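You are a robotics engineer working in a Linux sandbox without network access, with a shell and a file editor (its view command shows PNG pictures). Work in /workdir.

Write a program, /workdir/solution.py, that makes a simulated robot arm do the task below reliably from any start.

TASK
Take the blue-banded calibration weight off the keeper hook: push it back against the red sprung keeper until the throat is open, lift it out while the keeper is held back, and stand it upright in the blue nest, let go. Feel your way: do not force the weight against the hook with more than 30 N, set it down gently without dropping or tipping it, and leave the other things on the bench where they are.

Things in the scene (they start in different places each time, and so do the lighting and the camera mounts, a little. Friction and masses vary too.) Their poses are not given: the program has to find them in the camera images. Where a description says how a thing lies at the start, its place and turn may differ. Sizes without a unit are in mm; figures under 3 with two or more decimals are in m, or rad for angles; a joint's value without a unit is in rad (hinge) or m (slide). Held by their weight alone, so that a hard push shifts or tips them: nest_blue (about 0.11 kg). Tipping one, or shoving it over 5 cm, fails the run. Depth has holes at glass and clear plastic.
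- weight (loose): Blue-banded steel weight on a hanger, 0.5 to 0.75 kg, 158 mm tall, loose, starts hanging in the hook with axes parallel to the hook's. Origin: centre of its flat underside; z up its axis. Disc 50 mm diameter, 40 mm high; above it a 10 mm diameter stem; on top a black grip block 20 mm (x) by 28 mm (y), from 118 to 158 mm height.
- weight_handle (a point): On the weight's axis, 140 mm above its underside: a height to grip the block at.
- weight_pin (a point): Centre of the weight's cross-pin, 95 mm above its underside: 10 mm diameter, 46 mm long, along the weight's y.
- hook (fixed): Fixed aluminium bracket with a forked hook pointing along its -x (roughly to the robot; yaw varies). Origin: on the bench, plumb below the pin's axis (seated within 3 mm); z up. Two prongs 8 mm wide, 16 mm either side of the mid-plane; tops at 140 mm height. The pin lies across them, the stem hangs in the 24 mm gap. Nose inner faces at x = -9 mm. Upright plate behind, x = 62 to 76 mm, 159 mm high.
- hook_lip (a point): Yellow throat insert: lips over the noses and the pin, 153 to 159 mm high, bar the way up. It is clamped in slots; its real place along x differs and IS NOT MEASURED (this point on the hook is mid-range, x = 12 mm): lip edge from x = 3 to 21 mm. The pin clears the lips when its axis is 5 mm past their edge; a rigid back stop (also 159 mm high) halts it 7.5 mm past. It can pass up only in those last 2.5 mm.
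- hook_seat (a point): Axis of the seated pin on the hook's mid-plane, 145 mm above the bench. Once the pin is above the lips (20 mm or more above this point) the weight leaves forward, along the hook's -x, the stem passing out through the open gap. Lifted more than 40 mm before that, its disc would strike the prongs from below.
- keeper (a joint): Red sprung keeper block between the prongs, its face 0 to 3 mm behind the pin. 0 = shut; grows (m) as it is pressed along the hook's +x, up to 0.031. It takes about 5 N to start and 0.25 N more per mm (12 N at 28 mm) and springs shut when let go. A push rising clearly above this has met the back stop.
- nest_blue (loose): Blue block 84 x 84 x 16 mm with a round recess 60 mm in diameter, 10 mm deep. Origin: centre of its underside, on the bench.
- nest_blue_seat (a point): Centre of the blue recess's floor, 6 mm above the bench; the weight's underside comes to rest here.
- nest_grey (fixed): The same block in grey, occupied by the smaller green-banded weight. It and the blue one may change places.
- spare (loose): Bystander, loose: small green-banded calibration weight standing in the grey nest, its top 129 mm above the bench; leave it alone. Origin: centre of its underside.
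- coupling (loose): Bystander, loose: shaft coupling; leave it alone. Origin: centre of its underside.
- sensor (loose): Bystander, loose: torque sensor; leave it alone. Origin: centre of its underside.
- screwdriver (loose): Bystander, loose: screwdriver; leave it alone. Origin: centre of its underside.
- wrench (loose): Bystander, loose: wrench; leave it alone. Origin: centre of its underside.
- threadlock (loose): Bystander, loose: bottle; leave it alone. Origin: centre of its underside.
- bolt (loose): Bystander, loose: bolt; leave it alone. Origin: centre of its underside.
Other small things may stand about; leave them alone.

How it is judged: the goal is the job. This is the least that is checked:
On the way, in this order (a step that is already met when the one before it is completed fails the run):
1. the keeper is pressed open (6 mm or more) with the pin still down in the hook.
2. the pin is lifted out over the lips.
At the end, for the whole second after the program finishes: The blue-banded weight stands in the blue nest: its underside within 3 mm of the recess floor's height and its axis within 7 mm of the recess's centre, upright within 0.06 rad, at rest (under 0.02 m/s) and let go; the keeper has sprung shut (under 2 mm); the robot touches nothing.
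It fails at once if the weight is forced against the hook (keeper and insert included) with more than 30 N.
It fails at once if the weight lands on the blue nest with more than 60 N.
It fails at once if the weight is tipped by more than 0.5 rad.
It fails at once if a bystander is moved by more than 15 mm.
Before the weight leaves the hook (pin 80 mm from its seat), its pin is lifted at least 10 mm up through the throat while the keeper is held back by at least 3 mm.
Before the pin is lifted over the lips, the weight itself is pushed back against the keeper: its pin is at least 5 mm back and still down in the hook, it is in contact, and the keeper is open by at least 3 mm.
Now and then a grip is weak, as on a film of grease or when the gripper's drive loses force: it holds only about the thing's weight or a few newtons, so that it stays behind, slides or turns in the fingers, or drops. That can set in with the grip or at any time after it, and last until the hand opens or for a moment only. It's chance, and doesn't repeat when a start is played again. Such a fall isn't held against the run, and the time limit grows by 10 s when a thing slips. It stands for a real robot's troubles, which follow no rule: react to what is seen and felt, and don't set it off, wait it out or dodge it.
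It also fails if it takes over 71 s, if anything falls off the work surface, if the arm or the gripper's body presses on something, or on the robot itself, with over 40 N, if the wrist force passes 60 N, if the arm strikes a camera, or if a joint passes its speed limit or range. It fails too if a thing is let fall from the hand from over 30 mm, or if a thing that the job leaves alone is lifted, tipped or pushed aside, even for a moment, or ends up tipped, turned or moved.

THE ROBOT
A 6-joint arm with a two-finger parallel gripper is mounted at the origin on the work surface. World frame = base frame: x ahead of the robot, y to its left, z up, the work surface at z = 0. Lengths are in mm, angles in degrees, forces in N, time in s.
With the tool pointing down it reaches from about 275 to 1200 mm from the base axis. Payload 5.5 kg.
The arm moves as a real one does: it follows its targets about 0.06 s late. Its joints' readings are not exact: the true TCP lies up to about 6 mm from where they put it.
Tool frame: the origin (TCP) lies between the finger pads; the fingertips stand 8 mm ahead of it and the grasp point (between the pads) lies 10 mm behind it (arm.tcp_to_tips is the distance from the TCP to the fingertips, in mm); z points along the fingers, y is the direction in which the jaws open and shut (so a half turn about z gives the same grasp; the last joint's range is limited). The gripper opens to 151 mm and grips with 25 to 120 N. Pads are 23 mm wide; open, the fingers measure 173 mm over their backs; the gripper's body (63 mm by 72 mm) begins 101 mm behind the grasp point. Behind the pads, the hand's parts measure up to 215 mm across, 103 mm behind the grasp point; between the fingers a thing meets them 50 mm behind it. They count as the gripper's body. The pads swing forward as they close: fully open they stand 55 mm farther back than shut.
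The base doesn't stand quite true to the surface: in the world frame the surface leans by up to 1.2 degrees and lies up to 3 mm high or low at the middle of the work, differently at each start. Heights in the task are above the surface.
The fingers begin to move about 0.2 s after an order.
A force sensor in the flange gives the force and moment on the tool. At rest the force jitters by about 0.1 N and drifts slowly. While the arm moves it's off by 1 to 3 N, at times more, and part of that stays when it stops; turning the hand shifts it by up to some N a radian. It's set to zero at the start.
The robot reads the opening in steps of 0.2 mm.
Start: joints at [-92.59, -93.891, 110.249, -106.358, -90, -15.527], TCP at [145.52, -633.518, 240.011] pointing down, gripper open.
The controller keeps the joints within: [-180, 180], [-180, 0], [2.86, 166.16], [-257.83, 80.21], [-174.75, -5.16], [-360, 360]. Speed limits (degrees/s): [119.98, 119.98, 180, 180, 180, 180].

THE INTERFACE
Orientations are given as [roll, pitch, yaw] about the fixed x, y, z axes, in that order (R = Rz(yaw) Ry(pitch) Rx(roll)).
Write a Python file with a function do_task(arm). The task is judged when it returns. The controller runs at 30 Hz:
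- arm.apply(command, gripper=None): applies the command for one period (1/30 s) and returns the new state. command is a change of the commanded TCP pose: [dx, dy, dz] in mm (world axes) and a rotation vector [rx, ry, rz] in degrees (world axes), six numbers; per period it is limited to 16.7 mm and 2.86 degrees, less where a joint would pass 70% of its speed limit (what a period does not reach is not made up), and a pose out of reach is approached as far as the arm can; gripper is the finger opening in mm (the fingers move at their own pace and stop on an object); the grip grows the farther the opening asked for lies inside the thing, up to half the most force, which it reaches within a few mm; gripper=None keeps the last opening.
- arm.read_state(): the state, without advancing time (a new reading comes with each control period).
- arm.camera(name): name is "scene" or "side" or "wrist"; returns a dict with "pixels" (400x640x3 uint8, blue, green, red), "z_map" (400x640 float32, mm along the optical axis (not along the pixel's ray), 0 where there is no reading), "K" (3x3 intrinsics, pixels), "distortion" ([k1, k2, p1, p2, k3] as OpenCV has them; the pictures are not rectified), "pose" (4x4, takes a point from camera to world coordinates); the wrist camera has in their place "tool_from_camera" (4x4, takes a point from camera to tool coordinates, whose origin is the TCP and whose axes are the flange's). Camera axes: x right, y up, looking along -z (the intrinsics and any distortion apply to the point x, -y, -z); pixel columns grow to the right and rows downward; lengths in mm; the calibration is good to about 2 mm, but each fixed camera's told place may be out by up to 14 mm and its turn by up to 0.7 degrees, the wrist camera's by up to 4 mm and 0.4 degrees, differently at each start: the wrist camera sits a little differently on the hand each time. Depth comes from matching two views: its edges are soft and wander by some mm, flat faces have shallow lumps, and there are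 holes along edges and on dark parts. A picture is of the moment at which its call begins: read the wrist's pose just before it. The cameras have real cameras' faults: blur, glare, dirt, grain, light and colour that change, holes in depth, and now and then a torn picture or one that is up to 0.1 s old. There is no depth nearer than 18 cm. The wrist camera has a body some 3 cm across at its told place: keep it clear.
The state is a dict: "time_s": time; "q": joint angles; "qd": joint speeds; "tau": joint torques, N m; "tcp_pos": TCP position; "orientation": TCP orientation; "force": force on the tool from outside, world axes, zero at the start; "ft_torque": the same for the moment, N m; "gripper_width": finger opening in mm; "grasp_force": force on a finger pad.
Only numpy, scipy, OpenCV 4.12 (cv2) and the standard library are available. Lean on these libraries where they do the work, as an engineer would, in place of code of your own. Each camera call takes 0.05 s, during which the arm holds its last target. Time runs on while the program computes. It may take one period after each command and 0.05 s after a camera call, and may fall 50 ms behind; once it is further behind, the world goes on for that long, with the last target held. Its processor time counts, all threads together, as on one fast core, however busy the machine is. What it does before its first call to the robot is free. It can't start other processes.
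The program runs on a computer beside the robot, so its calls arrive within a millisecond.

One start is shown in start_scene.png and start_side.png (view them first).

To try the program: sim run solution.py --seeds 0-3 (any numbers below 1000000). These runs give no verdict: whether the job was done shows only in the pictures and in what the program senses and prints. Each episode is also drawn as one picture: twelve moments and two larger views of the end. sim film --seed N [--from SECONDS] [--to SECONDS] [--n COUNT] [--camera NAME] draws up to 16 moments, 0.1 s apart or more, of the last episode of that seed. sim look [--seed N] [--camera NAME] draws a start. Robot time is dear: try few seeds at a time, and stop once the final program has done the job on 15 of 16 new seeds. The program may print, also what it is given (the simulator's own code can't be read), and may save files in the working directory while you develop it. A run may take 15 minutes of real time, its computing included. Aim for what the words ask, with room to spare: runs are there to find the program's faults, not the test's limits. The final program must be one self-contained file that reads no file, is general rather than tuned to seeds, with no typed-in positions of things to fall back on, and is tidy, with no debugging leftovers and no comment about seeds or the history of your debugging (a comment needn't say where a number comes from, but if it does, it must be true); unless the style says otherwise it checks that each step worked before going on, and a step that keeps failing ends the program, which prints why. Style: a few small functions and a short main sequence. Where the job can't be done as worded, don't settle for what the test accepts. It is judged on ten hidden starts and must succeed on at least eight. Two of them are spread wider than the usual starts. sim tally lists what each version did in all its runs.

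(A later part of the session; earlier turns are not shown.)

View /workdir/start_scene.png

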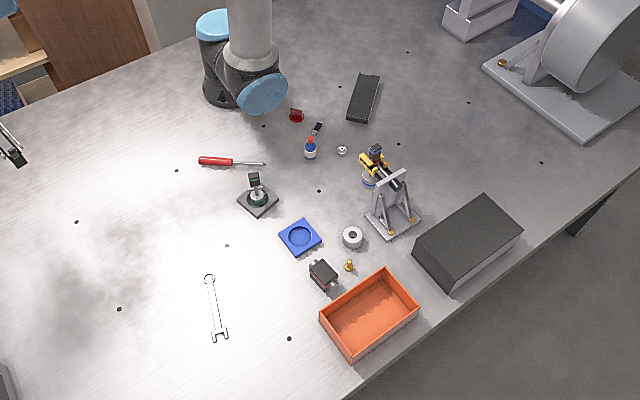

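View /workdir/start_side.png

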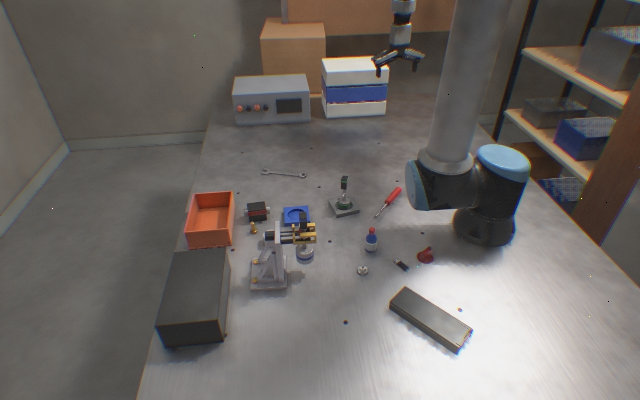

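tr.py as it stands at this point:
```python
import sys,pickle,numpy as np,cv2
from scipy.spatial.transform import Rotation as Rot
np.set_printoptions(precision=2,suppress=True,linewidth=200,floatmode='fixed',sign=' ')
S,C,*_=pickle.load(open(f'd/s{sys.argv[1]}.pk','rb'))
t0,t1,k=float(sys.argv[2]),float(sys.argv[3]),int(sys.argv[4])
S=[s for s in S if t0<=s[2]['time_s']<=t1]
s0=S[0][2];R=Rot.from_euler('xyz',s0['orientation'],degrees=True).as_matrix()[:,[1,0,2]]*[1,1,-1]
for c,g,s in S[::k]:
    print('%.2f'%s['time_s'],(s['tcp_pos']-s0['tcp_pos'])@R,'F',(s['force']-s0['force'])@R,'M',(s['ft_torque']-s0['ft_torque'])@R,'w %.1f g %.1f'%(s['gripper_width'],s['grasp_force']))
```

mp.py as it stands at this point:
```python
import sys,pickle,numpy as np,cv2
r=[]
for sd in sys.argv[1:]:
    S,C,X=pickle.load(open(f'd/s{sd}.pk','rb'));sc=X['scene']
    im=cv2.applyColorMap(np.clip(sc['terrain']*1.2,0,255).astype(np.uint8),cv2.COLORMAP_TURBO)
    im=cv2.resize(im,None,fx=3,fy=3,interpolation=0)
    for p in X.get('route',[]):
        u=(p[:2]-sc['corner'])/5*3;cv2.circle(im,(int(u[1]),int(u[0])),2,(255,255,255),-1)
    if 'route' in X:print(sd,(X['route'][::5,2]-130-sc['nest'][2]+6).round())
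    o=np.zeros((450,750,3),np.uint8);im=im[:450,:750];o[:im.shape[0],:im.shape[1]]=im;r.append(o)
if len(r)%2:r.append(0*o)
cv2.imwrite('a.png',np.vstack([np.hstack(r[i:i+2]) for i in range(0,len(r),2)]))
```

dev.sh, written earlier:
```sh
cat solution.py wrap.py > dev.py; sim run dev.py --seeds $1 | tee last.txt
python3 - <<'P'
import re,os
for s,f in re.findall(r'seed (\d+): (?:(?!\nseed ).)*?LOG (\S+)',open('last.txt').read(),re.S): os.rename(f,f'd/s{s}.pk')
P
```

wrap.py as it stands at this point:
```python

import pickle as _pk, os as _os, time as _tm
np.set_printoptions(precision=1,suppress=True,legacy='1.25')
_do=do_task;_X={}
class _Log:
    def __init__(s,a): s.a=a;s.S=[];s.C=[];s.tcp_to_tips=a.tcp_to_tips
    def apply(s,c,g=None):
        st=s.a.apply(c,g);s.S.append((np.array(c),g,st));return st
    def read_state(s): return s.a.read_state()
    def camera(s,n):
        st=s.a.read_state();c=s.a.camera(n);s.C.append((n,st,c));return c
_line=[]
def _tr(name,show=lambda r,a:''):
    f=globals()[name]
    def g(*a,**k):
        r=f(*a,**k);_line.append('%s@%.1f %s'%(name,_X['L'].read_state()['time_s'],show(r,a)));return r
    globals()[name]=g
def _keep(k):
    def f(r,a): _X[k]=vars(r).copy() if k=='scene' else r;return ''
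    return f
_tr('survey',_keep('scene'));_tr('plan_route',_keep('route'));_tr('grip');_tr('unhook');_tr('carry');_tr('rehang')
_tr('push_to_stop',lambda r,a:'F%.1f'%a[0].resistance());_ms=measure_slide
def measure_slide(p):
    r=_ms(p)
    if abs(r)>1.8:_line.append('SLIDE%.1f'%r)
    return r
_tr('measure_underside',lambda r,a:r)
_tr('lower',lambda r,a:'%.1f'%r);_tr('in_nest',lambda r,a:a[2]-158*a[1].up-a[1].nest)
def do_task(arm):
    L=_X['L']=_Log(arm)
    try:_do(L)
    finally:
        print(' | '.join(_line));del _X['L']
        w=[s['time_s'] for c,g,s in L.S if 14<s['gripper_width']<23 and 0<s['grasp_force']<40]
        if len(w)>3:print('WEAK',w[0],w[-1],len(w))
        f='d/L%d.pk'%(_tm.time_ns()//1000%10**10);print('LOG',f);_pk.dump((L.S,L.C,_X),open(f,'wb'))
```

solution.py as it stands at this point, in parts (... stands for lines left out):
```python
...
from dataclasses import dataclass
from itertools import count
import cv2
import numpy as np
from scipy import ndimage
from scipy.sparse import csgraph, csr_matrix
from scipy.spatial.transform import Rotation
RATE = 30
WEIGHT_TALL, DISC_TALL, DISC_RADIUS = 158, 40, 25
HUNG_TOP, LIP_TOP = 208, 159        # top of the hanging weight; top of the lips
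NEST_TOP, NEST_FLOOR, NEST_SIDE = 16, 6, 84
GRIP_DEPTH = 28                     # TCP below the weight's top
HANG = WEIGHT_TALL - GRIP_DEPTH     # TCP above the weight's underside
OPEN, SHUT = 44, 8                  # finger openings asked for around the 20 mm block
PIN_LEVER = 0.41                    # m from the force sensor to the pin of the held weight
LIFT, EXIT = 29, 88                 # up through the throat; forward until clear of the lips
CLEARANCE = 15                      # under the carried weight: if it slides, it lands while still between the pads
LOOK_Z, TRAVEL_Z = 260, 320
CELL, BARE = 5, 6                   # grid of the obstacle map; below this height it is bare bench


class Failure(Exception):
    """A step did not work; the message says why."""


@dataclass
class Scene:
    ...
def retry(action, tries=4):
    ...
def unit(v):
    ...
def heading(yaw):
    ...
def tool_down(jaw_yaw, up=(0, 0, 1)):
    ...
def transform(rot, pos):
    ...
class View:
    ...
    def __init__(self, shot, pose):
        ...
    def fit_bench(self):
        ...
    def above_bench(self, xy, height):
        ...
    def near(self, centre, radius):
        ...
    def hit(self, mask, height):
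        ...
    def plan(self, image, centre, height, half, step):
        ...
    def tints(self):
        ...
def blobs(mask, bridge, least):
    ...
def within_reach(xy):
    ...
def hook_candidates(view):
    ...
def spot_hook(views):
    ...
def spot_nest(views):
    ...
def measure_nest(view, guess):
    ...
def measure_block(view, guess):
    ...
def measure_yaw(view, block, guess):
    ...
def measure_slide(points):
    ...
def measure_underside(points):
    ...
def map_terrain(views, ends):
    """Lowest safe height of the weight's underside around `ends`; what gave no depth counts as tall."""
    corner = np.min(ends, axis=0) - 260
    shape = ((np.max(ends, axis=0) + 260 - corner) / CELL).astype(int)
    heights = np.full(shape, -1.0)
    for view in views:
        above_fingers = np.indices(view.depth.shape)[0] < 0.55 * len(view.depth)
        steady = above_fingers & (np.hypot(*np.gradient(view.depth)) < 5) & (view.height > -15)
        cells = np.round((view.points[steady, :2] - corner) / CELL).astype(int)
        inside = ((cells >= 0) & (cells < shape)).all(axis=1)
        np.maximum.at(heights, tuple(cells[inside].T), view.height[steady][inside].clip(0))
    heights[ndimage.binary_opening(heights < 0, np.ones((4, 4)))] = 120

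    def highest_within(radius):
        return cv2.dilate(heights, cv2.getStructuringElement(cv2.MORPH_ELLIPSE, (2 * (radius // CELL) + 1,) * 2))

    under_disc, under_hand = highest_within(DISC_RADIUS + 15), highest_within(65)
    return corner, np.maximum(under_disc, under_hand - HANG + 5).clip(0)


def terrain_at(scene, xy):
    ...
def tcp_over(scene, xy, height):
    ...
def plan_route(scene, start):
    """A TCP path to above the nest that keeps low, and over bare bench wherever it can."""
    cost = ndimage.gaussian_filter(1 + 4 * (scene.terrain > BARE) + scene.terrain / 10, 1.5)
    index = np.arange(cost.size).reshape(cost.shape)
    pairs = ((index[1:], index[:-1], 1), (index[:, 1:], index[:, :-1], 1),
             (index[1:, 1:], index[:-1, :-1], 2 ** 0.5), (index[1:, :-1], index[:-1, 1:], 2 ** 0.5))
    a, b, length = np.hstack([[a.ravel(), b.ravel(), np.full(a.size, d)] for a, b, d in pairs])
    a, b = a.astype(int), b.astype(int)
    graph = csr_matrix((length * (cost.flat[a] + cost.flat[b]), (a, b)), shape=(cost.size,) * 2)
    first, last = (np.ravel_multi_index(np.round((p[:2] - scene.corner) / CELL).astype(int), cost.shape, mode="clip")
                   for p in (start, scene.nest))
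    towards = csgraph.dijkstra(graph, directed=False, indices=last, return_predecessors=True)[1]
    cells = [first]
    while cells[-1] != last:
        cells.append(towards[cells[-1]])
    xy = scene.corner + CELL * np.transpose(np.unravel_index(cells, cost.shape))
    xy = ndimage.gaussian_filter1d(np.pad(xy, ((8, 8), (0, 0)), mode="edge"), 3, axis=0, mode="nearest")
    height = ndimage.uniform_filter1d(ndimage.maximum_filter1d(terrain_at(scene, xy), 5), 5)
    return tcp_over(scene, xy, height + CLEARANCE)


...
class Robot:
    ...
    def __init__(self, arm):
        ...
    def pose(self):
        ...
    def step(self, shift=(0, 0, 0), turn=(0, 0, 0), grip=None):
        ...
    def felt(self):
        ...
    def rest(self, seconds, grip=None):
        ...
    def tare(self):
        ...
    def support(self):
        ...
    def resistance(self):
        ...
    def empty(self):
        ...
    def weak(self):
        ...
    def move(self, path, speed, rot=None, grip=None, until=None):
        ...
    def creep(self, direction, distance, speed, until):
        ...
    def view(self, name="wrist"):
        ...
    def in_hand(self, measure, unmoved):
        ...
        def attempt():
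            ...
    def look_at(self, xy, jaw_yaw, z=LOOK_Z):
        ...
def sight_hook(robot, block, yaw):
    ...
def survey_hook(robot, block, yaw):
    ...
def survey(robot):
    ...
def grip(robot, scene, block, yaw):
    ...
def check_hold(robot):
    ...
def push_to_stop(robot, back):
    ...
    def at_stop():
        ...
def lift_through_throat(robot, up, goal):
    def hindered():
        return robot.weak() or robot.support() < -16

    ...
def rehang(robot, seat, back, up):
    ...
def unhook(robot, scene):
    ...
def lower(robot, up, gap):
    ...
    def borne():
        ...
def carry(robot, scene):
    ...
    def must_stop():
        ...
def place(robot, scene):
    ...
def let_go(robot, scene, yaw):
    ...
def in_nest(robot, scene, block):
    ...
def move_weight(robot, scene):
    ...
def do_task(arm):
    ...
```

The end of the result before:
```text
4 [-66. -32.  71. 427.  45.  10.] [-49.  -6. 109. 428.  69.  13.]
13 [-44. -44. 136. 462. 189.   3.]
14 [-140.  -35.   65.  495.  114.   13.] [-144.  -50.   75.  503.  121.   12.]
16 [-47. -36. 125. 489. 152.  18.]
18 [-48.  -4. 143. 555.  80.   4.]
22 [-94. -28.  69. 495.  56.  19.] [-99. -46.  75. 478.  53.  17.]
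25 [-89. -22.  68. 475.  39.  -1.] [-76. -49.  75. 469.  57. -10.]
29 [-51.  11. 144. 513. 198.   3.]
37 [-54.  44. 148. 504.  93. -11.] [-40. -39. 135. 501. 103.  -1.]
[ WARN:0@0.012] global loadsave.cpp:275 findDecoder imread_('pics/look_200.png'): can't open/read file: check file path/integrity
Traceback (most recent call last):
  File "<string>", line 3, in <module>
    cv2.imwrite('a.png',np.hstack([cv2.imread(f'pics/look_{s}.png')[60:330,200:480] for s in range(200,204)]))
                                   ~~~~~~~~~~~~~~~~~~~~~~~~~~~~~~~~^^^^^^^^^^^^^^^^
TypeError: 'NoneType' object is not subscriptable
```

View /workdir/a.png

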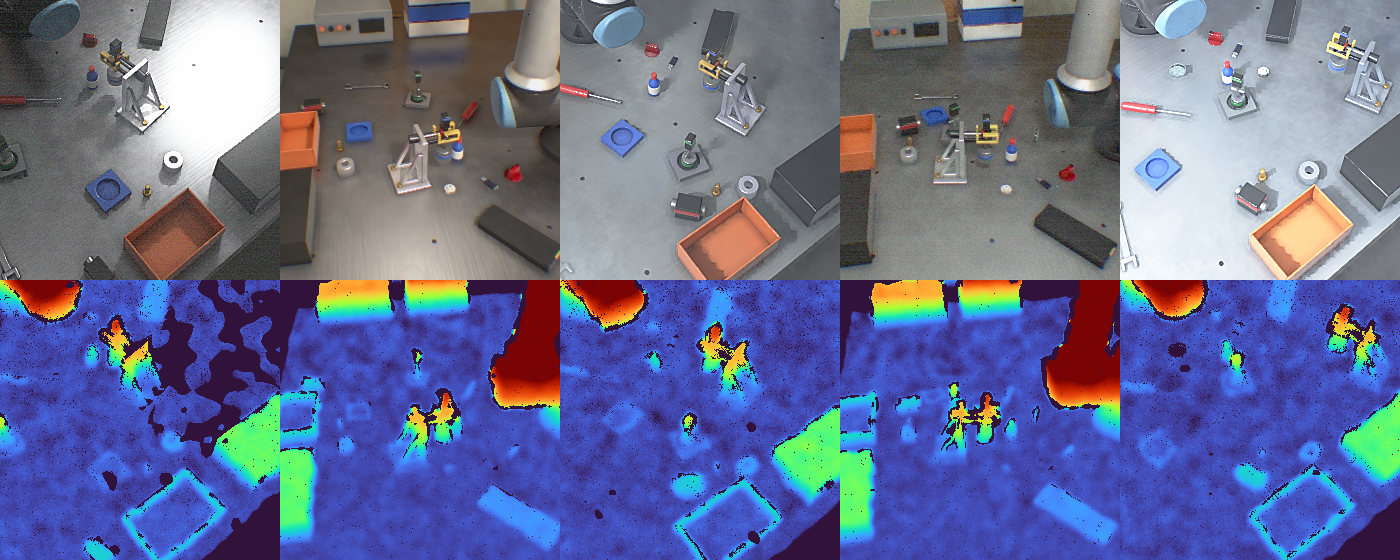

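```bash
cd /workdir; for s in 200 201 202 203 219 220 221 222 223 224; do sim look --seed $s | awk '{print $2}'; done > l.txt; python3 -c "
import cv2,numpy as np
I=[cv2.imread(f.strip())[60:330,200:480] for f in open('l.txt')]
cv2.imwrite('b.png',np.vstack([np.hstack(I[:5]),np.hstack(I[5:])]))"
```

View /workdir/b.png

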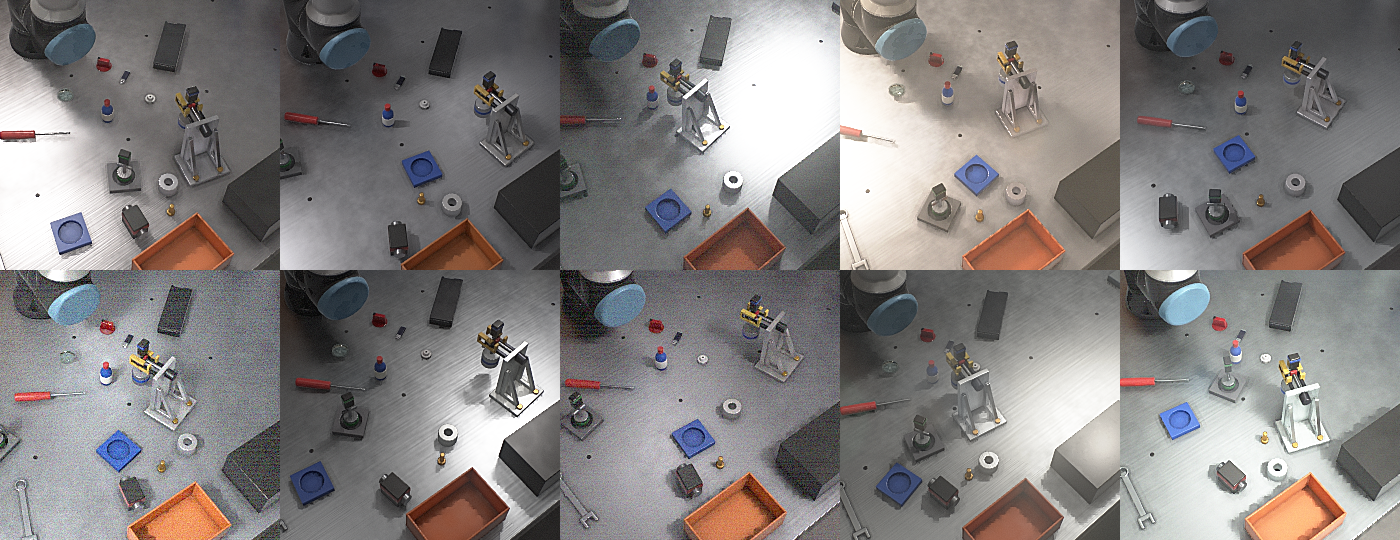

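```bash
cd /workdir; cat > inj.py <<'E'

def move_weight(r,s): pass
E
bash devi.sh 202,220,223 | grep -v peaks; cat > v16.py <<'E'
import solution as S,pickle,numpy as np,cv2
from scipy.spatial.transform import Rotation as Rot
np.set_printoptions(precision=1,suppress=True,linewidth=200)
rows=[]
for sd in (202,220,223):
    L,C,X=pickle.load(open(f'd/s{sd}.pk','rb'));sc=S.Scene(**X['scene']);r=[]
    R=np.array([S.heading(sc.yaw),S.heading(sc.yaw+90)]).T
    for n,s,c in C[4:7]:
        v=S.View(c,S.transform(Rot.from_euler('xyz',s['orientation'],degrees=True),s['tcp_pos'])@c['tool_from_camera'])
        try:b=S.measure_block(v,sc.block)[0]
        except S.Failure:b=sc.block
        q=(v.points-b)@R
        m=(q[...,0]<-48)&(q[...,0]>-130)&(abs(q[...,1])<70)&(v.height>60)&(v.height<100)&(np.hypot(*np.gradient(v.depth))<2)
        if m.sum()>5:
            t=np.percentile(v.height[m],90);k=m&(v.height>t-4)
            print(sd,'bottle',np.median(q[k],0),np.percentile(v.height[k],[50,90,100]),np.ptp(q[k],axis=0),'lip end',np.percentile(q[(v.height>150)&(v.height<165)&v.near(b,60),0],.2))
        r.append(cv2.resize(c['pixels'][0:200,180:460],None,fx=2,fy=2))
    rows.append(np.hstack(r))
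cv2.imwrite('a.png',np.vstack(rows))
E
python3 v16.py
```

View /workdir/a.png

```text
seed 202: ran (10.87 s, 0.15 s of it while the program computed)
  printed:
    done: the weight stands in the blue nest
    survey@9.6 
    LOG d/L4474654435.pk
seed 220: ran (10.55 s, 0.13 s of it while the program computed)
  printed:
    done: the weight stands in the blue nest
    survey@9.2 
    LOG d/L4473213987.pk
seed 223: ran (10.99 s, 0.17 s of it while the program computed)
  printed:
    done: the weight stands in the blue nest
    survey@9.7 
    LOG d/L4474559555.pk
seed 202 drawn, picture: /workdir/pics/film_72_202.png
seed 220 drawn, picture: /workdir/pics/film_72_220.png
seed 223 drawn, picture: /workdir/pics/film_72_223.png
3 run
202 bottle [-60.5 -34.9] [85.  86.2 87.2] [12.8 12.5] lip end -36.14445837725806
202 bottle [-59.1 -34.4] [85.2 86.3 88. ] [14.3  9.7] lip end -35.19456182822461
Traceback (most recent call last):
  File "/workdir/v16.py", line 16, in <module>
    print(sd,'bottle',np.median(q[k],0),np.percentile(v.height[k],[50,90,100]),np.ptp(q[k],axis=0),'lip end',np.percentile(q[(v.height>150)&(v.height<165)&v.near(b,60),0],.2))
                                                                                                             ~~~~~~~~~~~~~^^^^^^^^^^^^^^^^^^^^^^^^^^^^^^^^^^^^^^^^^^^^^^^^^^^^
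IndexError: index -1 is out of bounds for axis 0 with size 0
```

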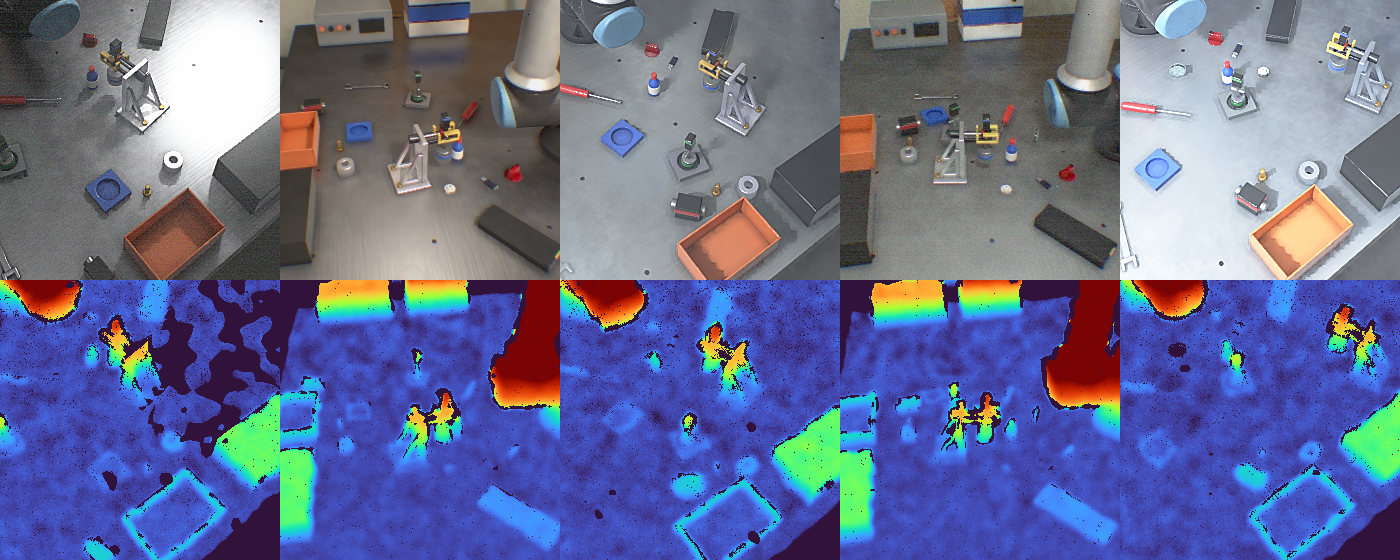

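```bash
cd /workdir; sed -i 's/C\[4:7\]/C[4:6]/' v16.py; python3 v16.py
```

View /workdir/a.png

```text
202 bottle [-60.5 -34.9] [85.  86.2 87.2] [12.8 12.5] lip end -36.14445837725806
202 bottle [-59.1 -34.4] [85.2 86.3 88. ] [14.3  9.7] lip end -35.19456182822461
220 bottle [-90.1 -36.5] [84.7 85.9 86.5] [14.2 11.7] lip end -22.579146017542616
220 bottle [-90.1 -33.7] [84.4 85.6 87.1] [11.7 10.8] lip end -22.73818201462133
223 bottle [-81.2 -43.8] [84.6 85.6 86.7] [11.9 11.3] lip end -32.425568161070295
223 bottle [-81.  -43.1] [84.4 85.6 86.4] [12.6  9.7] lip end -32.57087714938742
```

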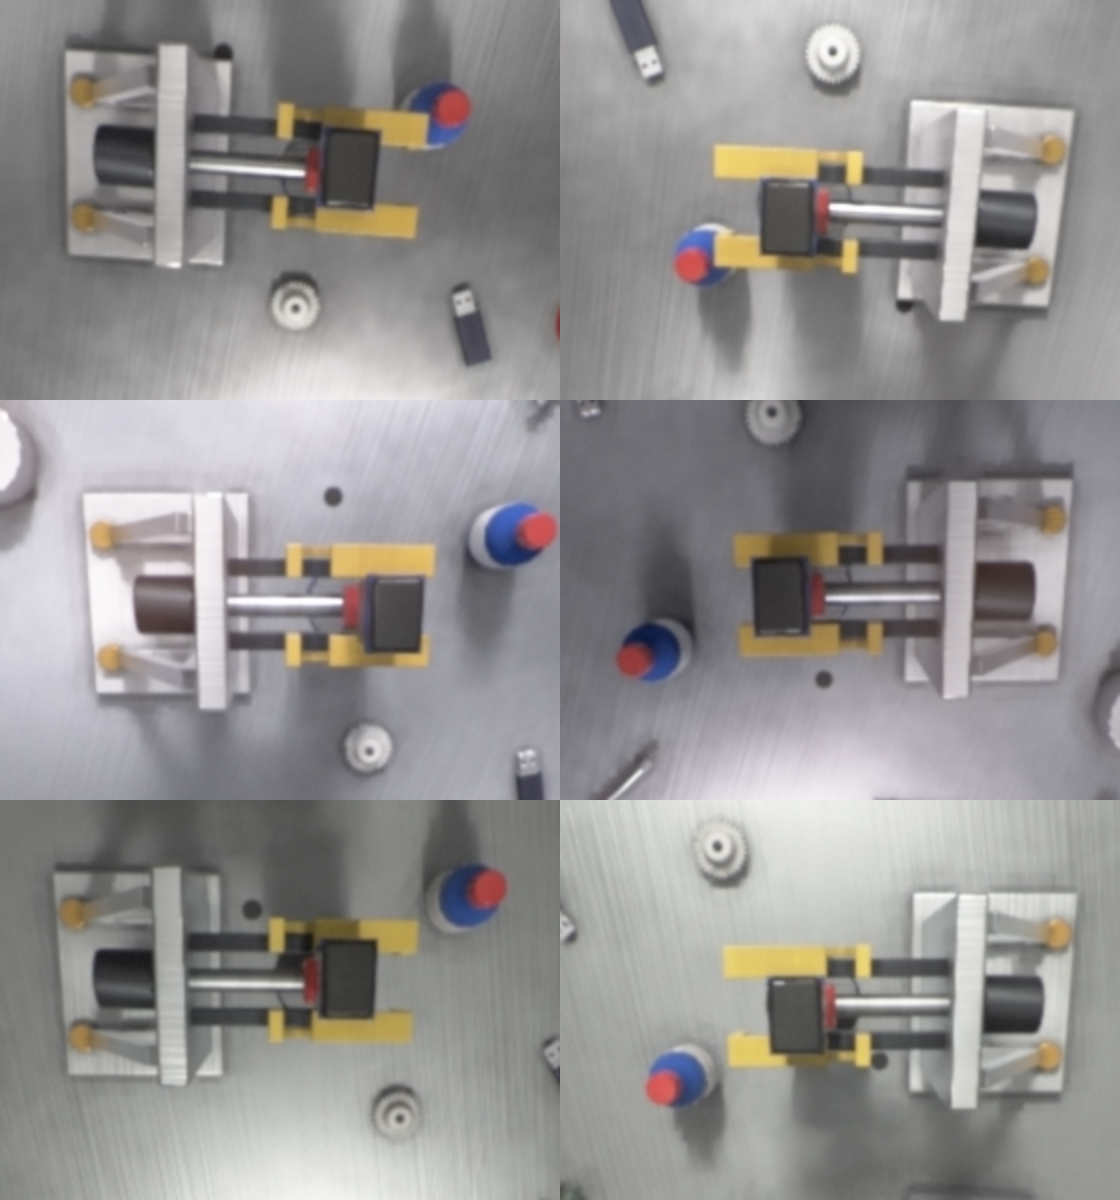

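```bash
cd /workdir; python3 - <<'E'
s=open('solution.py').read()
a="LIFT, EXIT = 29, 88                 # up through the throat; forward until clear of the lips\n"
assert a in s
s=s.replace(a,"LIFT = 37                           # nearly as high as the prongs allow, to pass over things in front of the hook\nEXIT = 88                           # forward from the seat until well clear of the lips\n")
open('solution.py','w').write(s)
E
sed -i 's/_pk.dump((L.S,L.C,_X)/_pk.dump((L.S,L.C[:14]+L.C[-3:],_X)/; s/0<s\[.grasp_force.\]<40/1<s["grasp_force"]<40/' wrap.py
bash dev.sh 202,220,223,106; python3 - <<'E'
import pickle,numpy as np,cv2
np.set_printoptions(precision=1,suppress=True,linewidth=200)
for sd in (202,220,223,106):
    L,C,X=pickle.load(open(f'd/s{sd}.pk','rb'));sc=X['scene'];up=sc['up']
    i=[k for k,(c,g,s) in enumerate(L) if s['grasp_force']>30][0];s0=L[i-12][2]
    z=np.array([(s['tcp_pos']-s0['tcp_pos'])@up for c,g,s in L[i:]]);F=np.array([s['force']-s0['force'] for c,g,s in L[i:]])
    d=np.array([np.linalg.norm((s['tcp_pos']-s0['tcp_pos'])[:2]) for c,g,s in L[i:]]);n=np.argmax(d>85)
    k=z[:n]>33;print(sd,'max lift',z[:n].max().round(1),'Fz at top',F[:n][k,2].min().round(1),F[:n][k,2].max().round(1),'max hook force',np.linalg.norm(F[:n]-[0,0,np.median(F[n-15:n,2])],axis=1).max().round(1), (X['route'][::6,2]-124-sc['nest'][2]).round())
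E
sim film --seed 202 --from 20 --to 28 --n 12 --camera wrist
```

```text
seed 202: ran (38.88 s, 0.25 s of it while the program computed)
  peaks (forces smoothed over 0.04 s; joint_speed as a share of its limit): {'wrist_N': 12.69, 'joint_speed': 0.58}
  printed:
    the weight is 1.3 mm from the recess's centre, +0.3 mm from its floor
    done: the weight stands in the blue nest
    survey@9.6  | grip@13.7  | push_to_stop@18.9 F8.5 | unhook@24.2  | plan_route@24.2  | carry@32.0  | measure_underside@32.2 [  1.6  -1.  130.6] | lower@35.2 0.7 | in_nest@37.5 [ 0.4 -1.3  0.3]
    LOG d/L4592303674.pk
seed 220: ran (37.86 s, 0.26 s of it while the program computed)
  peaks (forces smoothed over 0.04 s; joint_speed as a share of its limit): {'wrist_N': 14.65, 'joint_speed': 0.54}
  printed:
    the weight is 1.4 mm from the recess's centre, -0.1 mm from its floor
    done: the weight stands in the blue nest
    survey@9.3  | grip@13.1  | push_to_stop@20.8 F11.5 | unhook@26.6  | plan_route@26.6  | carry@30.9  | measure_underside@31.2 [  1.3  -0.8 130.3] | lower@34.2 0.1 | in_nest@36.5 [ 0.1 -1.4 -0.1]
    LOG d/L4582585844.pk
seed 223: ran (43.1 s, 0.27 s of it while the program computed)
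  peaks (forces smoothed over 0.04 s; joint_speed as a share of its limit): {'wrist_N': 11.95, 'joint_speed': 0.53}
  printed:
    the weight is 1.1 mm from the recess's centre, +0.4 mm from its floor
    done: the weight stands in the blue nest
    survey@9.7  | grip@13.8  | push_to_stop@19.2 F8.9 | unhook@24.6  | plan_route@24.6  | carry@36.2  | measure_underside@36.4 [  0.6   0.5 130.7] | lower@39.4 0.1 | in_nest@41.8 [-1.1  0.   0.4]
    LOG d/L4601608912.pk
seed 106: ran (38.87 s, 0.22 s of it while the program computed)
  peaks (forces smoothed over 0.04 s; joint_speed as a share of its limit): {'wrist_N': 13.32, 'joint_speed': 0.53}
  printed:
    the weight is 1.0 mm from the recess's centre, -1.1 mm from its floor
    done: the weight stands in the blue nest
    survey@10.3  | grip@14.8  | push_to_stop@20.1 F8.9 | unhook@25.4  | plan_route@25.4  | carry@31.9  | measure_underside@32.1 [  1.2  -0.7 130.2] | lower@35.2 -0.5 | in_nest@37.5 [-0.4 -1.  -1.1]
    LOG d/L4587816557.pk
seed 106 drawn, picture: /workdir/pics/film_76_106.png
seed 202 drawn, picture: /workdir/pics/film_76_202.png
seed 220 drawn, picture: /workdir/pics/film_76_220.png
seed 223 drawn, picture: /workdir/pics/film_76_223.png
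4 run
202 max lift 36.3 Fz at top -11.0 -6.5 max hook force 13.3 [103. 103.  75.  22.  19.  19.  19.  26.  29.  20.  20.  19.  19.  19.  20.  26.  35.  35.  35.  35.]
220 max lift 36.6 Fz at top -8.6 -4.1 max hook force 15.0 [101. 102. 101. 101.  58.  17.  28.  33.  34.  34.  34.]
223 max lift 36.6 Fz at top -8.6 -4.4 max hook force 13.9 [97. 97. 79. 15. 13. 12. 11. 11. 11. 11. 11. 11. 11. 12. 12. 12. 12. 13. 14. 15. 15. 15. 16. 16. 24. 33. 34. 34. 35.]
106 max lift 36.4 Fz at top -10.9 -7.1 max hook force 18.0 [139. 139.  77.  30.  22.  22.  21.  21.  20.  20.  21.  34.  34.  34.  34.  34.]
picture: /workdir/pics/part_1_202.png
```

View /workdir/pics/part_1_202.png

View /workdir/pics/film_76_223.png

```bash
cd /workdir; python3 tr.py 106 14.3 25.5 6 | cut -c1-100; python3 mp.py 202 220 223 106 >/dev/null
```

View /workdir/a.png

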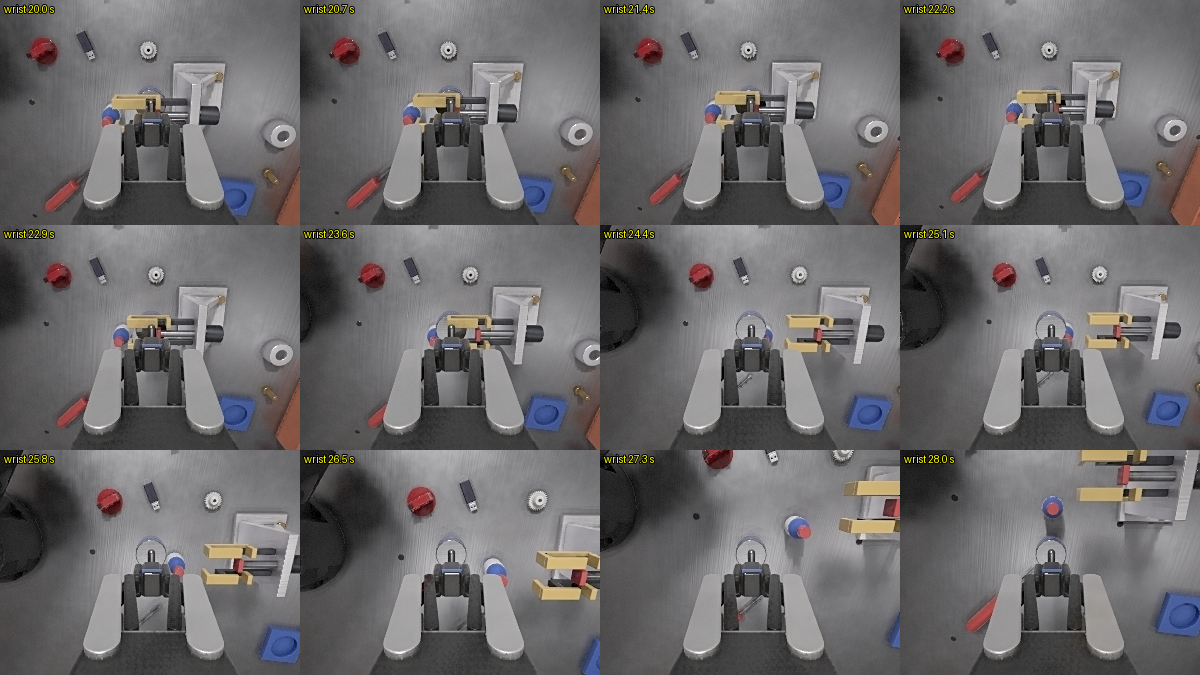

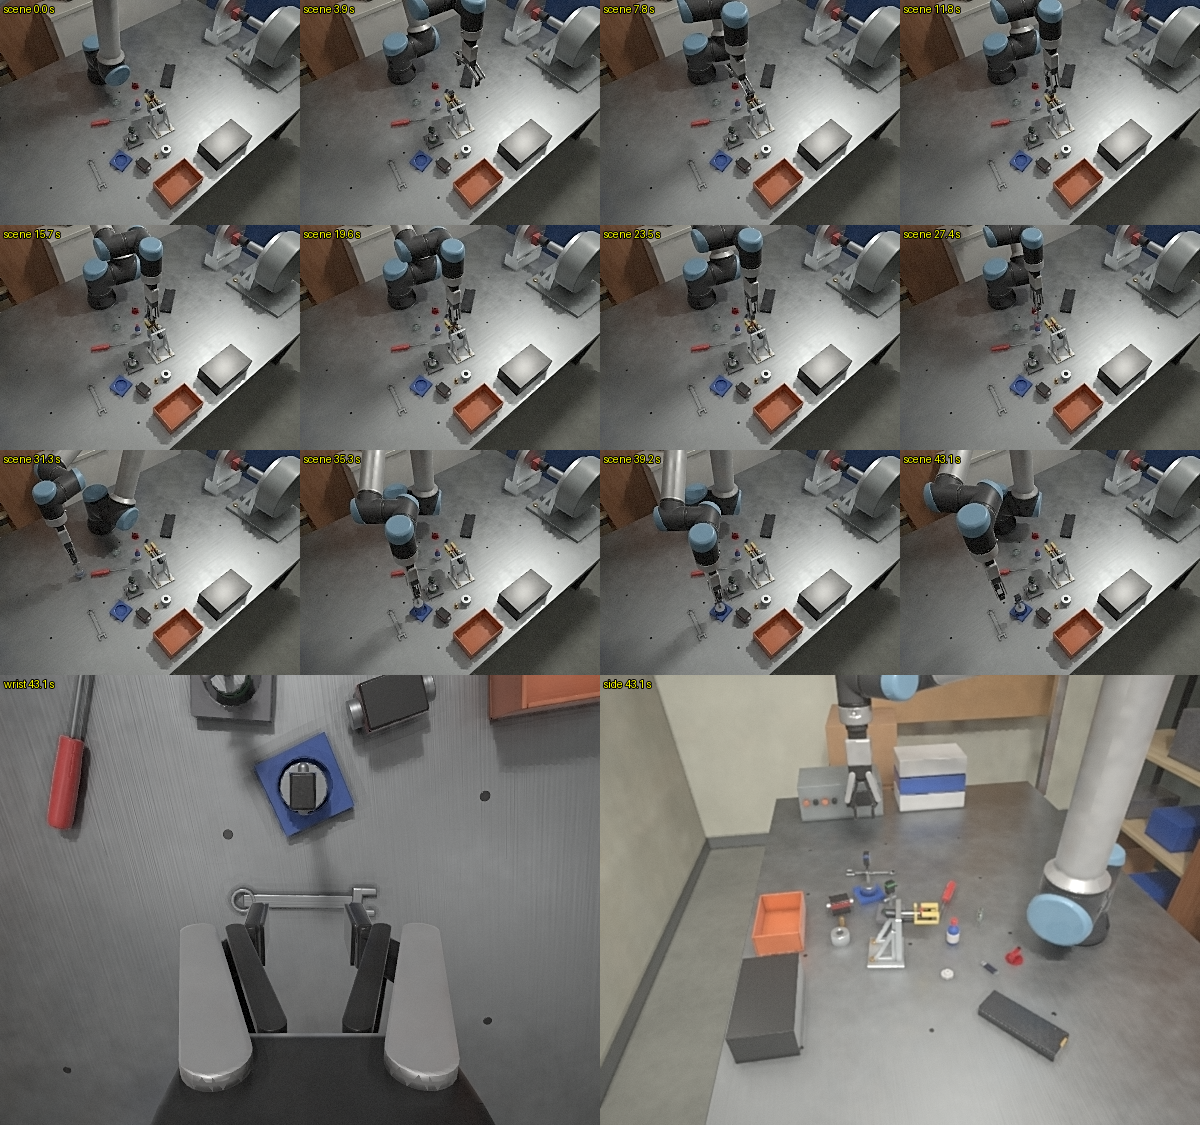

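```text
14.32 [ 0.00  0.00  0.00] F [ 0.00  0.00  0.00] M [ 0.00  0.00  0.00] w 40.2 g 0.0
14.52 [ 0.03  0.01  0.33] F [-5.24  0.04  8.48] M [-0.02  2.17  0.01] w 17.9 g 61.0
14.72 [ 0.02  0.01  0.34] F [-4.93 -0.05  7.97] M [-0.04  2.06  0.02] w 17.9 g 60.9
14.92 [-0.05  0.01  0.41] F [-3.29 -0.06  3.68] M [-0.03  1.29  0.02] w 17.9 g 60.2
15.12 [-0.58  0.01  0.86] F [-0.31  0.53 -7.79] M [ 0.02  0.04 -0.00] w 17.9 g 60.0
15.32 [-0.60  0.02  1.51] F [ 0.18  0.01 -7.87] M [ 0.03 -0.02  0.00] w 17.9 g 60.0
15.52 [-0.62  0.02  1.48] F [ 0.09 -0.03 -7.89] M [ 0.03 -0.00 -0.01] w 17.9 g 60.0
15.77 [-0.01  0.04  1.45] F [-2.05  0.44 -7.61] M [ 0.04  0.69 -0.00] w 17.9 g 60.1
15.97 [ 0.44  0.05  1.18] F [-5.40 -0.21 -6.70] M [ 0.01  2.13 -0.01] w 17.9 g 60.3
16.17 [ 1.30  0.05  1.16] F [-5.23 -0.26 -6.46] M [-0.01  2.21  0.00] w 17.9 g 60.3
16.37 [ 2.18  0.04  1.15] F [-5.47 -0.63 -5.92] M [-0.04  2.28 -0.00] w 17.9 g 60.3
16.57 [ 3.06  0.05  1.13] F [-5.81 -0.65 -5.00] M [-0.06  2.39 -0.00] w 17.9 g 60.3
16.77 [ 3.93  0.05  1.12] F [-6.80 -0.48 -6.30] M [-0.03  2.49 -0.03] w 17.9 g 60.3
16.97 [ 4.81  0.05  1.10] F [-6.94 -0.21 -5.82] M [-0.03  2.58 -0.03] w 17.9 g 60.4
17.17 [ 5.69  0.05  1.10] F [-6.88  0.28 -5.90] M [-0.04  2.67 -0.02] w 17.9 g 60.4
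17.37 [ 6.57  0.05  1.08] F [-6.87  0.00 -6.13] M [-0.04  2.74 -0.01] w 17.9 g 60.3
17.57 [ 7.44  0.05  1.06] F [-6.90 -0.17 -5.64] M [-0.06  2.85 -0.00] w 17.9 g 60.4
17.77 [ 8.31  0.05  1.05] F [-7.61 -0.31 -5.01] M [-0.07  2.94 -0.02] w 17.9 g 60.4
17.97 [ 9.19  0.05  1.04] F [-7.65 -0.05 -5.17] M [-0.07  3.02 -0.02] w 17.9 g 60.4
18.17 [ 10.07   0.05   1.02] F [-7.97  0.20 -5.08] M [-0.07  3.12 -0.01] w 17.9 g 60.4
18.37 [ 10.94   0.05   1.01] F [-8.43  0.29 -5.33] M [-0.07  3.21 -0.01] w 17.9 g 60.4
18.57 [ 11.81   0.05   0.99] F [-7.98  0.32 -5.22] M [-0.07  3.30 -0.01] w 17.9 g 60.4
18.77 [ 12.70   0.05   0.99] F [-8.32 -0.11 -4.89] M [-0.09  3.39 -0.02] w 17.9 g 60.5
18.97 [ 13.57   0.05   0.97] F [-9.05 -0.62 -4.76] M [-0.10  3.48 -0.02] w 17.9 g 60.5
19.17 [ 14.44   0.05   0.95] F [-8.58 -0.75 -4.78] M [-0.12  3.56 -0.00] w 17.9 g 60.5
19.37 [ 15.33   0.05   0.95] F [-9.16 -0.39 -5.19] M [-0.09  3.66 -0.02] w 17.9 g 60.5
19.57 [ 16.20   0.05   0.93] F [-9.54 -0.11 -4.72] M [-0.11  3.76 -0.01] w 17.9 g 60.5
19.77 [ 16.86   0.07   0.79] F [-12.56  -1.01  -3.85] M [-0.12  5.02 -0.05] w 17.9 g 60.6
19.97 [ 16.64   0.05   0.78] F [-8.94 -0.35 -6.07] M [-0.11  3.68 -0.01] w 17.9 g 60.4
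20.17 [ 16.03   0.04   0.85] F [-8.83 -0.85 -8.52] M [-0.16  3.65 -0.00] w 17.9 g 60.2
20.37 [ 15.79   0.08   1.55] F [ -8.21  -0.36 -10.60] M [ 0.02  3.67  0.01] w 17.8 g 60.2
20.57 [ 15.79   0.09   2.54] F [ -8.26  -0.28 -10.32] M [ 0.05  3.67  0.01] w 17.8 g 60.2
20.77 [ 15.79   0.09   3.54] F [ -8.41   0.08 -10.49] M [ 0.06  3.68  0.01] w 17.8 g 60.2
20.97 [ 15.79   0.09   4.54] F [ -8.71   0.46 -10.99] M [ 0.09  3.70  0.02] w 17.8 g 60.2
21.17 [ 15.80   0.10   5.54] F [ -8.30   0.39 -11.27] M [ 0.10  3.70 -0.00] w 17.8 g 60.2
21.37 [ 15.80   0.10   6.53] F [ -8.38  -0.35 -11.20] M [ 0.07  3.71  0.00] w 17.8 g 60.2
21.57 [ 15.70   0.10   7.80] F [ -8.71   0.45 -11.39] M [ 0.08  3.72 -0.00] w 17.8 g 60.2
21.77 [ 15.80   0.09  11.84] F [ -8.88   0.41 -10.79] M [ 0.07  3.72 -0.01] w 17.8 g 60.3
21.97 [ 15.83   0.10  15.87] F [ -9.25   0.17 -10.37] M [ 0.08  3.77 -0.01] w 17.8 g 60.2
22.17 [ 15.83   0.10  19.85] F [ -8.85  -0.42 -10.09] M [ 0.08  3.78 -0.00] w 17.8 g 60.2
22.37 [ 15.84   0.10  23.85] F [ -7.84  -0.11 -10.83] M [ 0.09  3.80  0.00] w 17.8 g 60.2
22.57 [ 15.85   0.10  27.85] F [ -8.71   0.26 -10.49] M [ 0.09  3.83 -0.00] w 17.8 g 60.2
22.77 [ 15.86   0.10  31.85] F [-8.51  0.29 -9.24] M [ 0.07  3.84  0.01] w 17.8 g 60.2
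22.97 [ 15.97   0.10  35.49] F [-8.84 -0.29 -9.61] M [ 0.08  3.81 -0.02] w 17.8 g 60.2
23.17 [ 15.97   0.09  35.56] F [-8.89 -0.29 -9.29] M [ 0.09  3.88 -0.01] w 17.8 g 60.4
23.42 [ 14.75   0.09  35.56] F [-7.35 -0.24 -8.90] M [ 0.10  3.61  0.01] w 17.8 g 60.6
23.62 [ 10.14   0.09  35.56] F [-6.57 -0.44 -9.23] M [ 0.12  3.12 -0.00] w 17.8 g 60.7
23.82 [  4.23   0.09  35.61] F [-5.13 -0.18 -8.85] M [ 0.12  2.52  0.01] w 17.8 g 60.8
24.02 [  0.20   0.06  35.97] F [ 0.11  0.25 -7.61] M [ 0.02  0.10  0.01] w 17.8 g 61.3
24.22 [-0.62  0.02 36.26] F [-0.00 -0.49 -8.00] M [ 0.03 -0.00 -0.00] w 17.8 g 61.3
24.47 [-0.61  0.02 36.26] F [ 0.49 -0.67 -7.89] M [ 0.02 -0.11 -0.00] w 17.8 g 61.3
24.67 [-7.98 -0.02 36.25] F [ 1.83 -0.58 -7.27] M [ 0.00 -0.30  0.01] w 17.8 g 61.3
24.87 [-29.33  -0.00  36.25] F [ 1.16  0.88 -7.63] M [ 0.02 -0.13  0.02] w 17.8 g 61.3
25.07 [-56.51   0.02  36.28] F [-0.34 -0.64 -7.80] M [ 0.01  0.07 -0.00] w 17.8 g 61.3
25.27 [-79.11   0.05  36.32] F [-0.22  0.01 -7.89] M [ 0.04  0.23  0.02] w 17.8 g 61.3
25.47 [-88.55   0.06  36.32] F [-0.44 -0.72 -7.82] M [ 0.02  0.18  0.01] w 17.8 g 61.3
```

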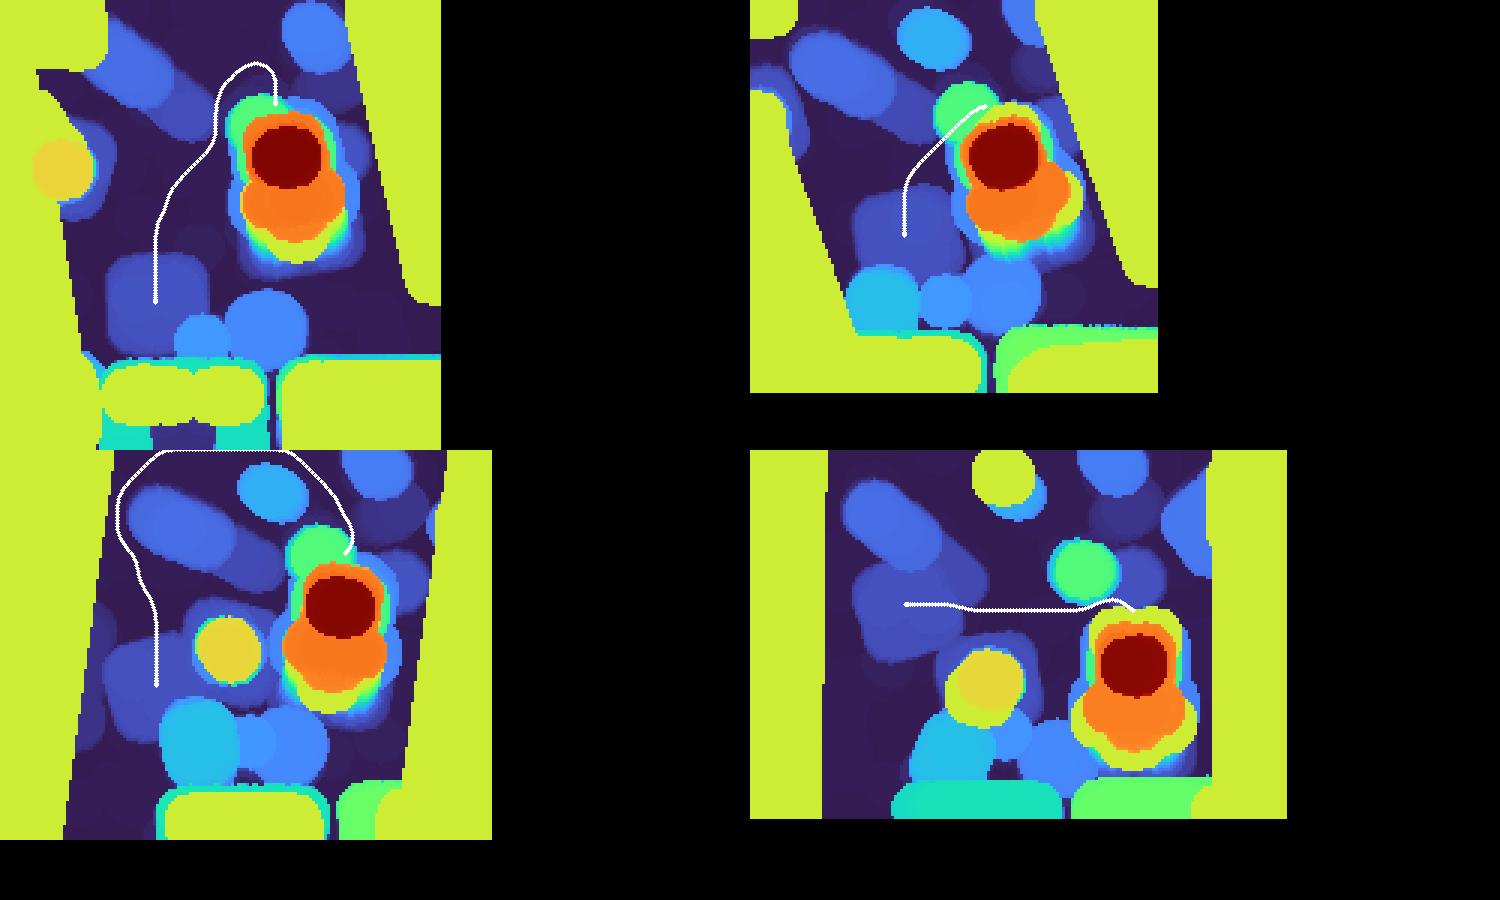

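```bash
cd /workdir; python3 - <<'E'
s=open('solution.py').read()
def rep(a,b):
    global s
    assert s.count(a)==1,a
    s=s.replace(a,b)
rep('''    cost = ndimage.gaussian_filter(1 + 4 * (scene.terrain > BARE) + scene.terrain / 10, 1.5)
''','''    near_base = np.hypot(*(scene.corner[:, None, None] + CELL * np.indices(scene.terrain.shape))) < 330
    cost = ndimage.gaussian_filter(1 + 3 * (scene.terrain > BARE) + scene.terrain / 10 + 30 * near_base, 1.5)
''')
rep('''    heights[ndimage.binary_opening(heights < 0, np.ones((4, 4)))] = 120
''','''    heights[ndimage.binary_opening(heights < 0, np.ones((4, 4)))] = UNSEEN
    heights = np.pad(heights[1:-1, 1:-1], 1, constant_values=UNSEEN)
''')
rep("below this height it is bare bench\n","below this height it is bare bench\nUNSEEN = 120                        # height assumed for what the map does not show\n")
rep("LIFT = 37 ","LIFT = 38 ")
rep("robot.support() < -16","robot.support() < -18")
open('solution.py','w').write(s)
E
python3 - <<'E'
import solution as S,pickle,numpy as np
for sd in(202,220,223,106):
    X=pickle.load(open(f'd/s{sd}.pk','rb'))[2];sc=S.Scene(**X['scene']);r=S.plan_route(sc,sc.block-88*S.heading(sc.yaw));print(sd,len(r),np.hypot(*r[:,:2].T).min().round())
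E
sim run solution.py --seeds 300-307 | grep -v drawn
```

```text
202 99 345.0
220 63 388.0
223 101 381.0
106 94 475.0
seed 300: ran (35.66 s, 0.28 s of it while the program computed)
  peaks (forces smoothed over 0.04 s; joint_speed as a share of its limit): {'wrist_N': 13.42, 'joint_speed': 0.55}
  printed:
    the weight is 1.2 mm from the recess's centre, +0.4 mm from its floor
    done: the weight stands in the blue nest
seed 301: ran (36.37 s, 0.2 s of it while the program computed)
  peaks (forces smoothed over 0.04 s; joint_speed as a share of its limit): {'wrist_N': 11.43, 'joint_speed': 0.51}
  printed:
    the weight is 1.5 mm from the recess's centre, +0.2 mm from its floor
    done: the weight stands in the blue nest
seed 302: ran (40.7 s, 0.33 s of it while the program computed)
  peaks (forces smoothed over 0.04 s; joint_speed as a share of its limit): {'wrist_N': 14.72, 'joint_speed': 0.63}
  printed:
    the weight is 1.8 mm from the recess's centre, +0.0 mm from its floor
    done: the weight stands in the blue nest
seed 303: ran (38.38 s, 0.3 s of it while the program computed)
  peaks (forces smoothed over 0.04 s; joint_speed as a share of its limit): {'wrist_N': 12.31, 'joint_speed': 0.68}
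  printed:
    the weight is 0.3 mm from the recess's centre, +0.5 mm from its floor
    done: the weight stands in the blue nest
seed 304: ran (41.03 s, 0.32 s of it while the program computed)
  peaks (forces smoothed over 0.04 s; joint_speed as a share of its limit): {'wrist_N': 11.84, 'joint_speed': 0.63}
  printed:
    the weight is 0.1 mm from the recess's centre, -0.4 mm from its floor
    done: the weight stands in the blue nest
seed 305: ran (38.48 s, 0.18 s of it while the program computed)
  peaks (forces smoothed over 0.04 s; joint_speed as a share of its limit): {'wrist_N': 11.32, 'joint_speed': 0.6}
  printed:
    the weight is 1.6 mm from the recess's centre, +1.3 mm from its floor
    done: the weight stands in the blue nest
seed 306: ran (34.33 s, 0.33 s of it while the program computed)
  peaks (forces smoothed over 0.04 s; joint_speed as a share of its limit): {'wrist_N': 11.0, 'joint_speed': 0.53}
  printed:
    the weight is 0.8 mm from the recess's centre, -0.3 mm from its floor
    done: the weight stands in the blue nest
seed 307: ran (38.18 s, 0.27 s of it while the program computed)
  peaks (forces smoothed over 0.04 s; joint_speed as a share of its limit): {'wrist_N': 12.52, 'joint_speed': 0.55}
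  printed:
    the weight is 1.3 mm from the recess's centre, -0.2 mm from its floor
    done: the weight stands in the blue nest
8 run
```

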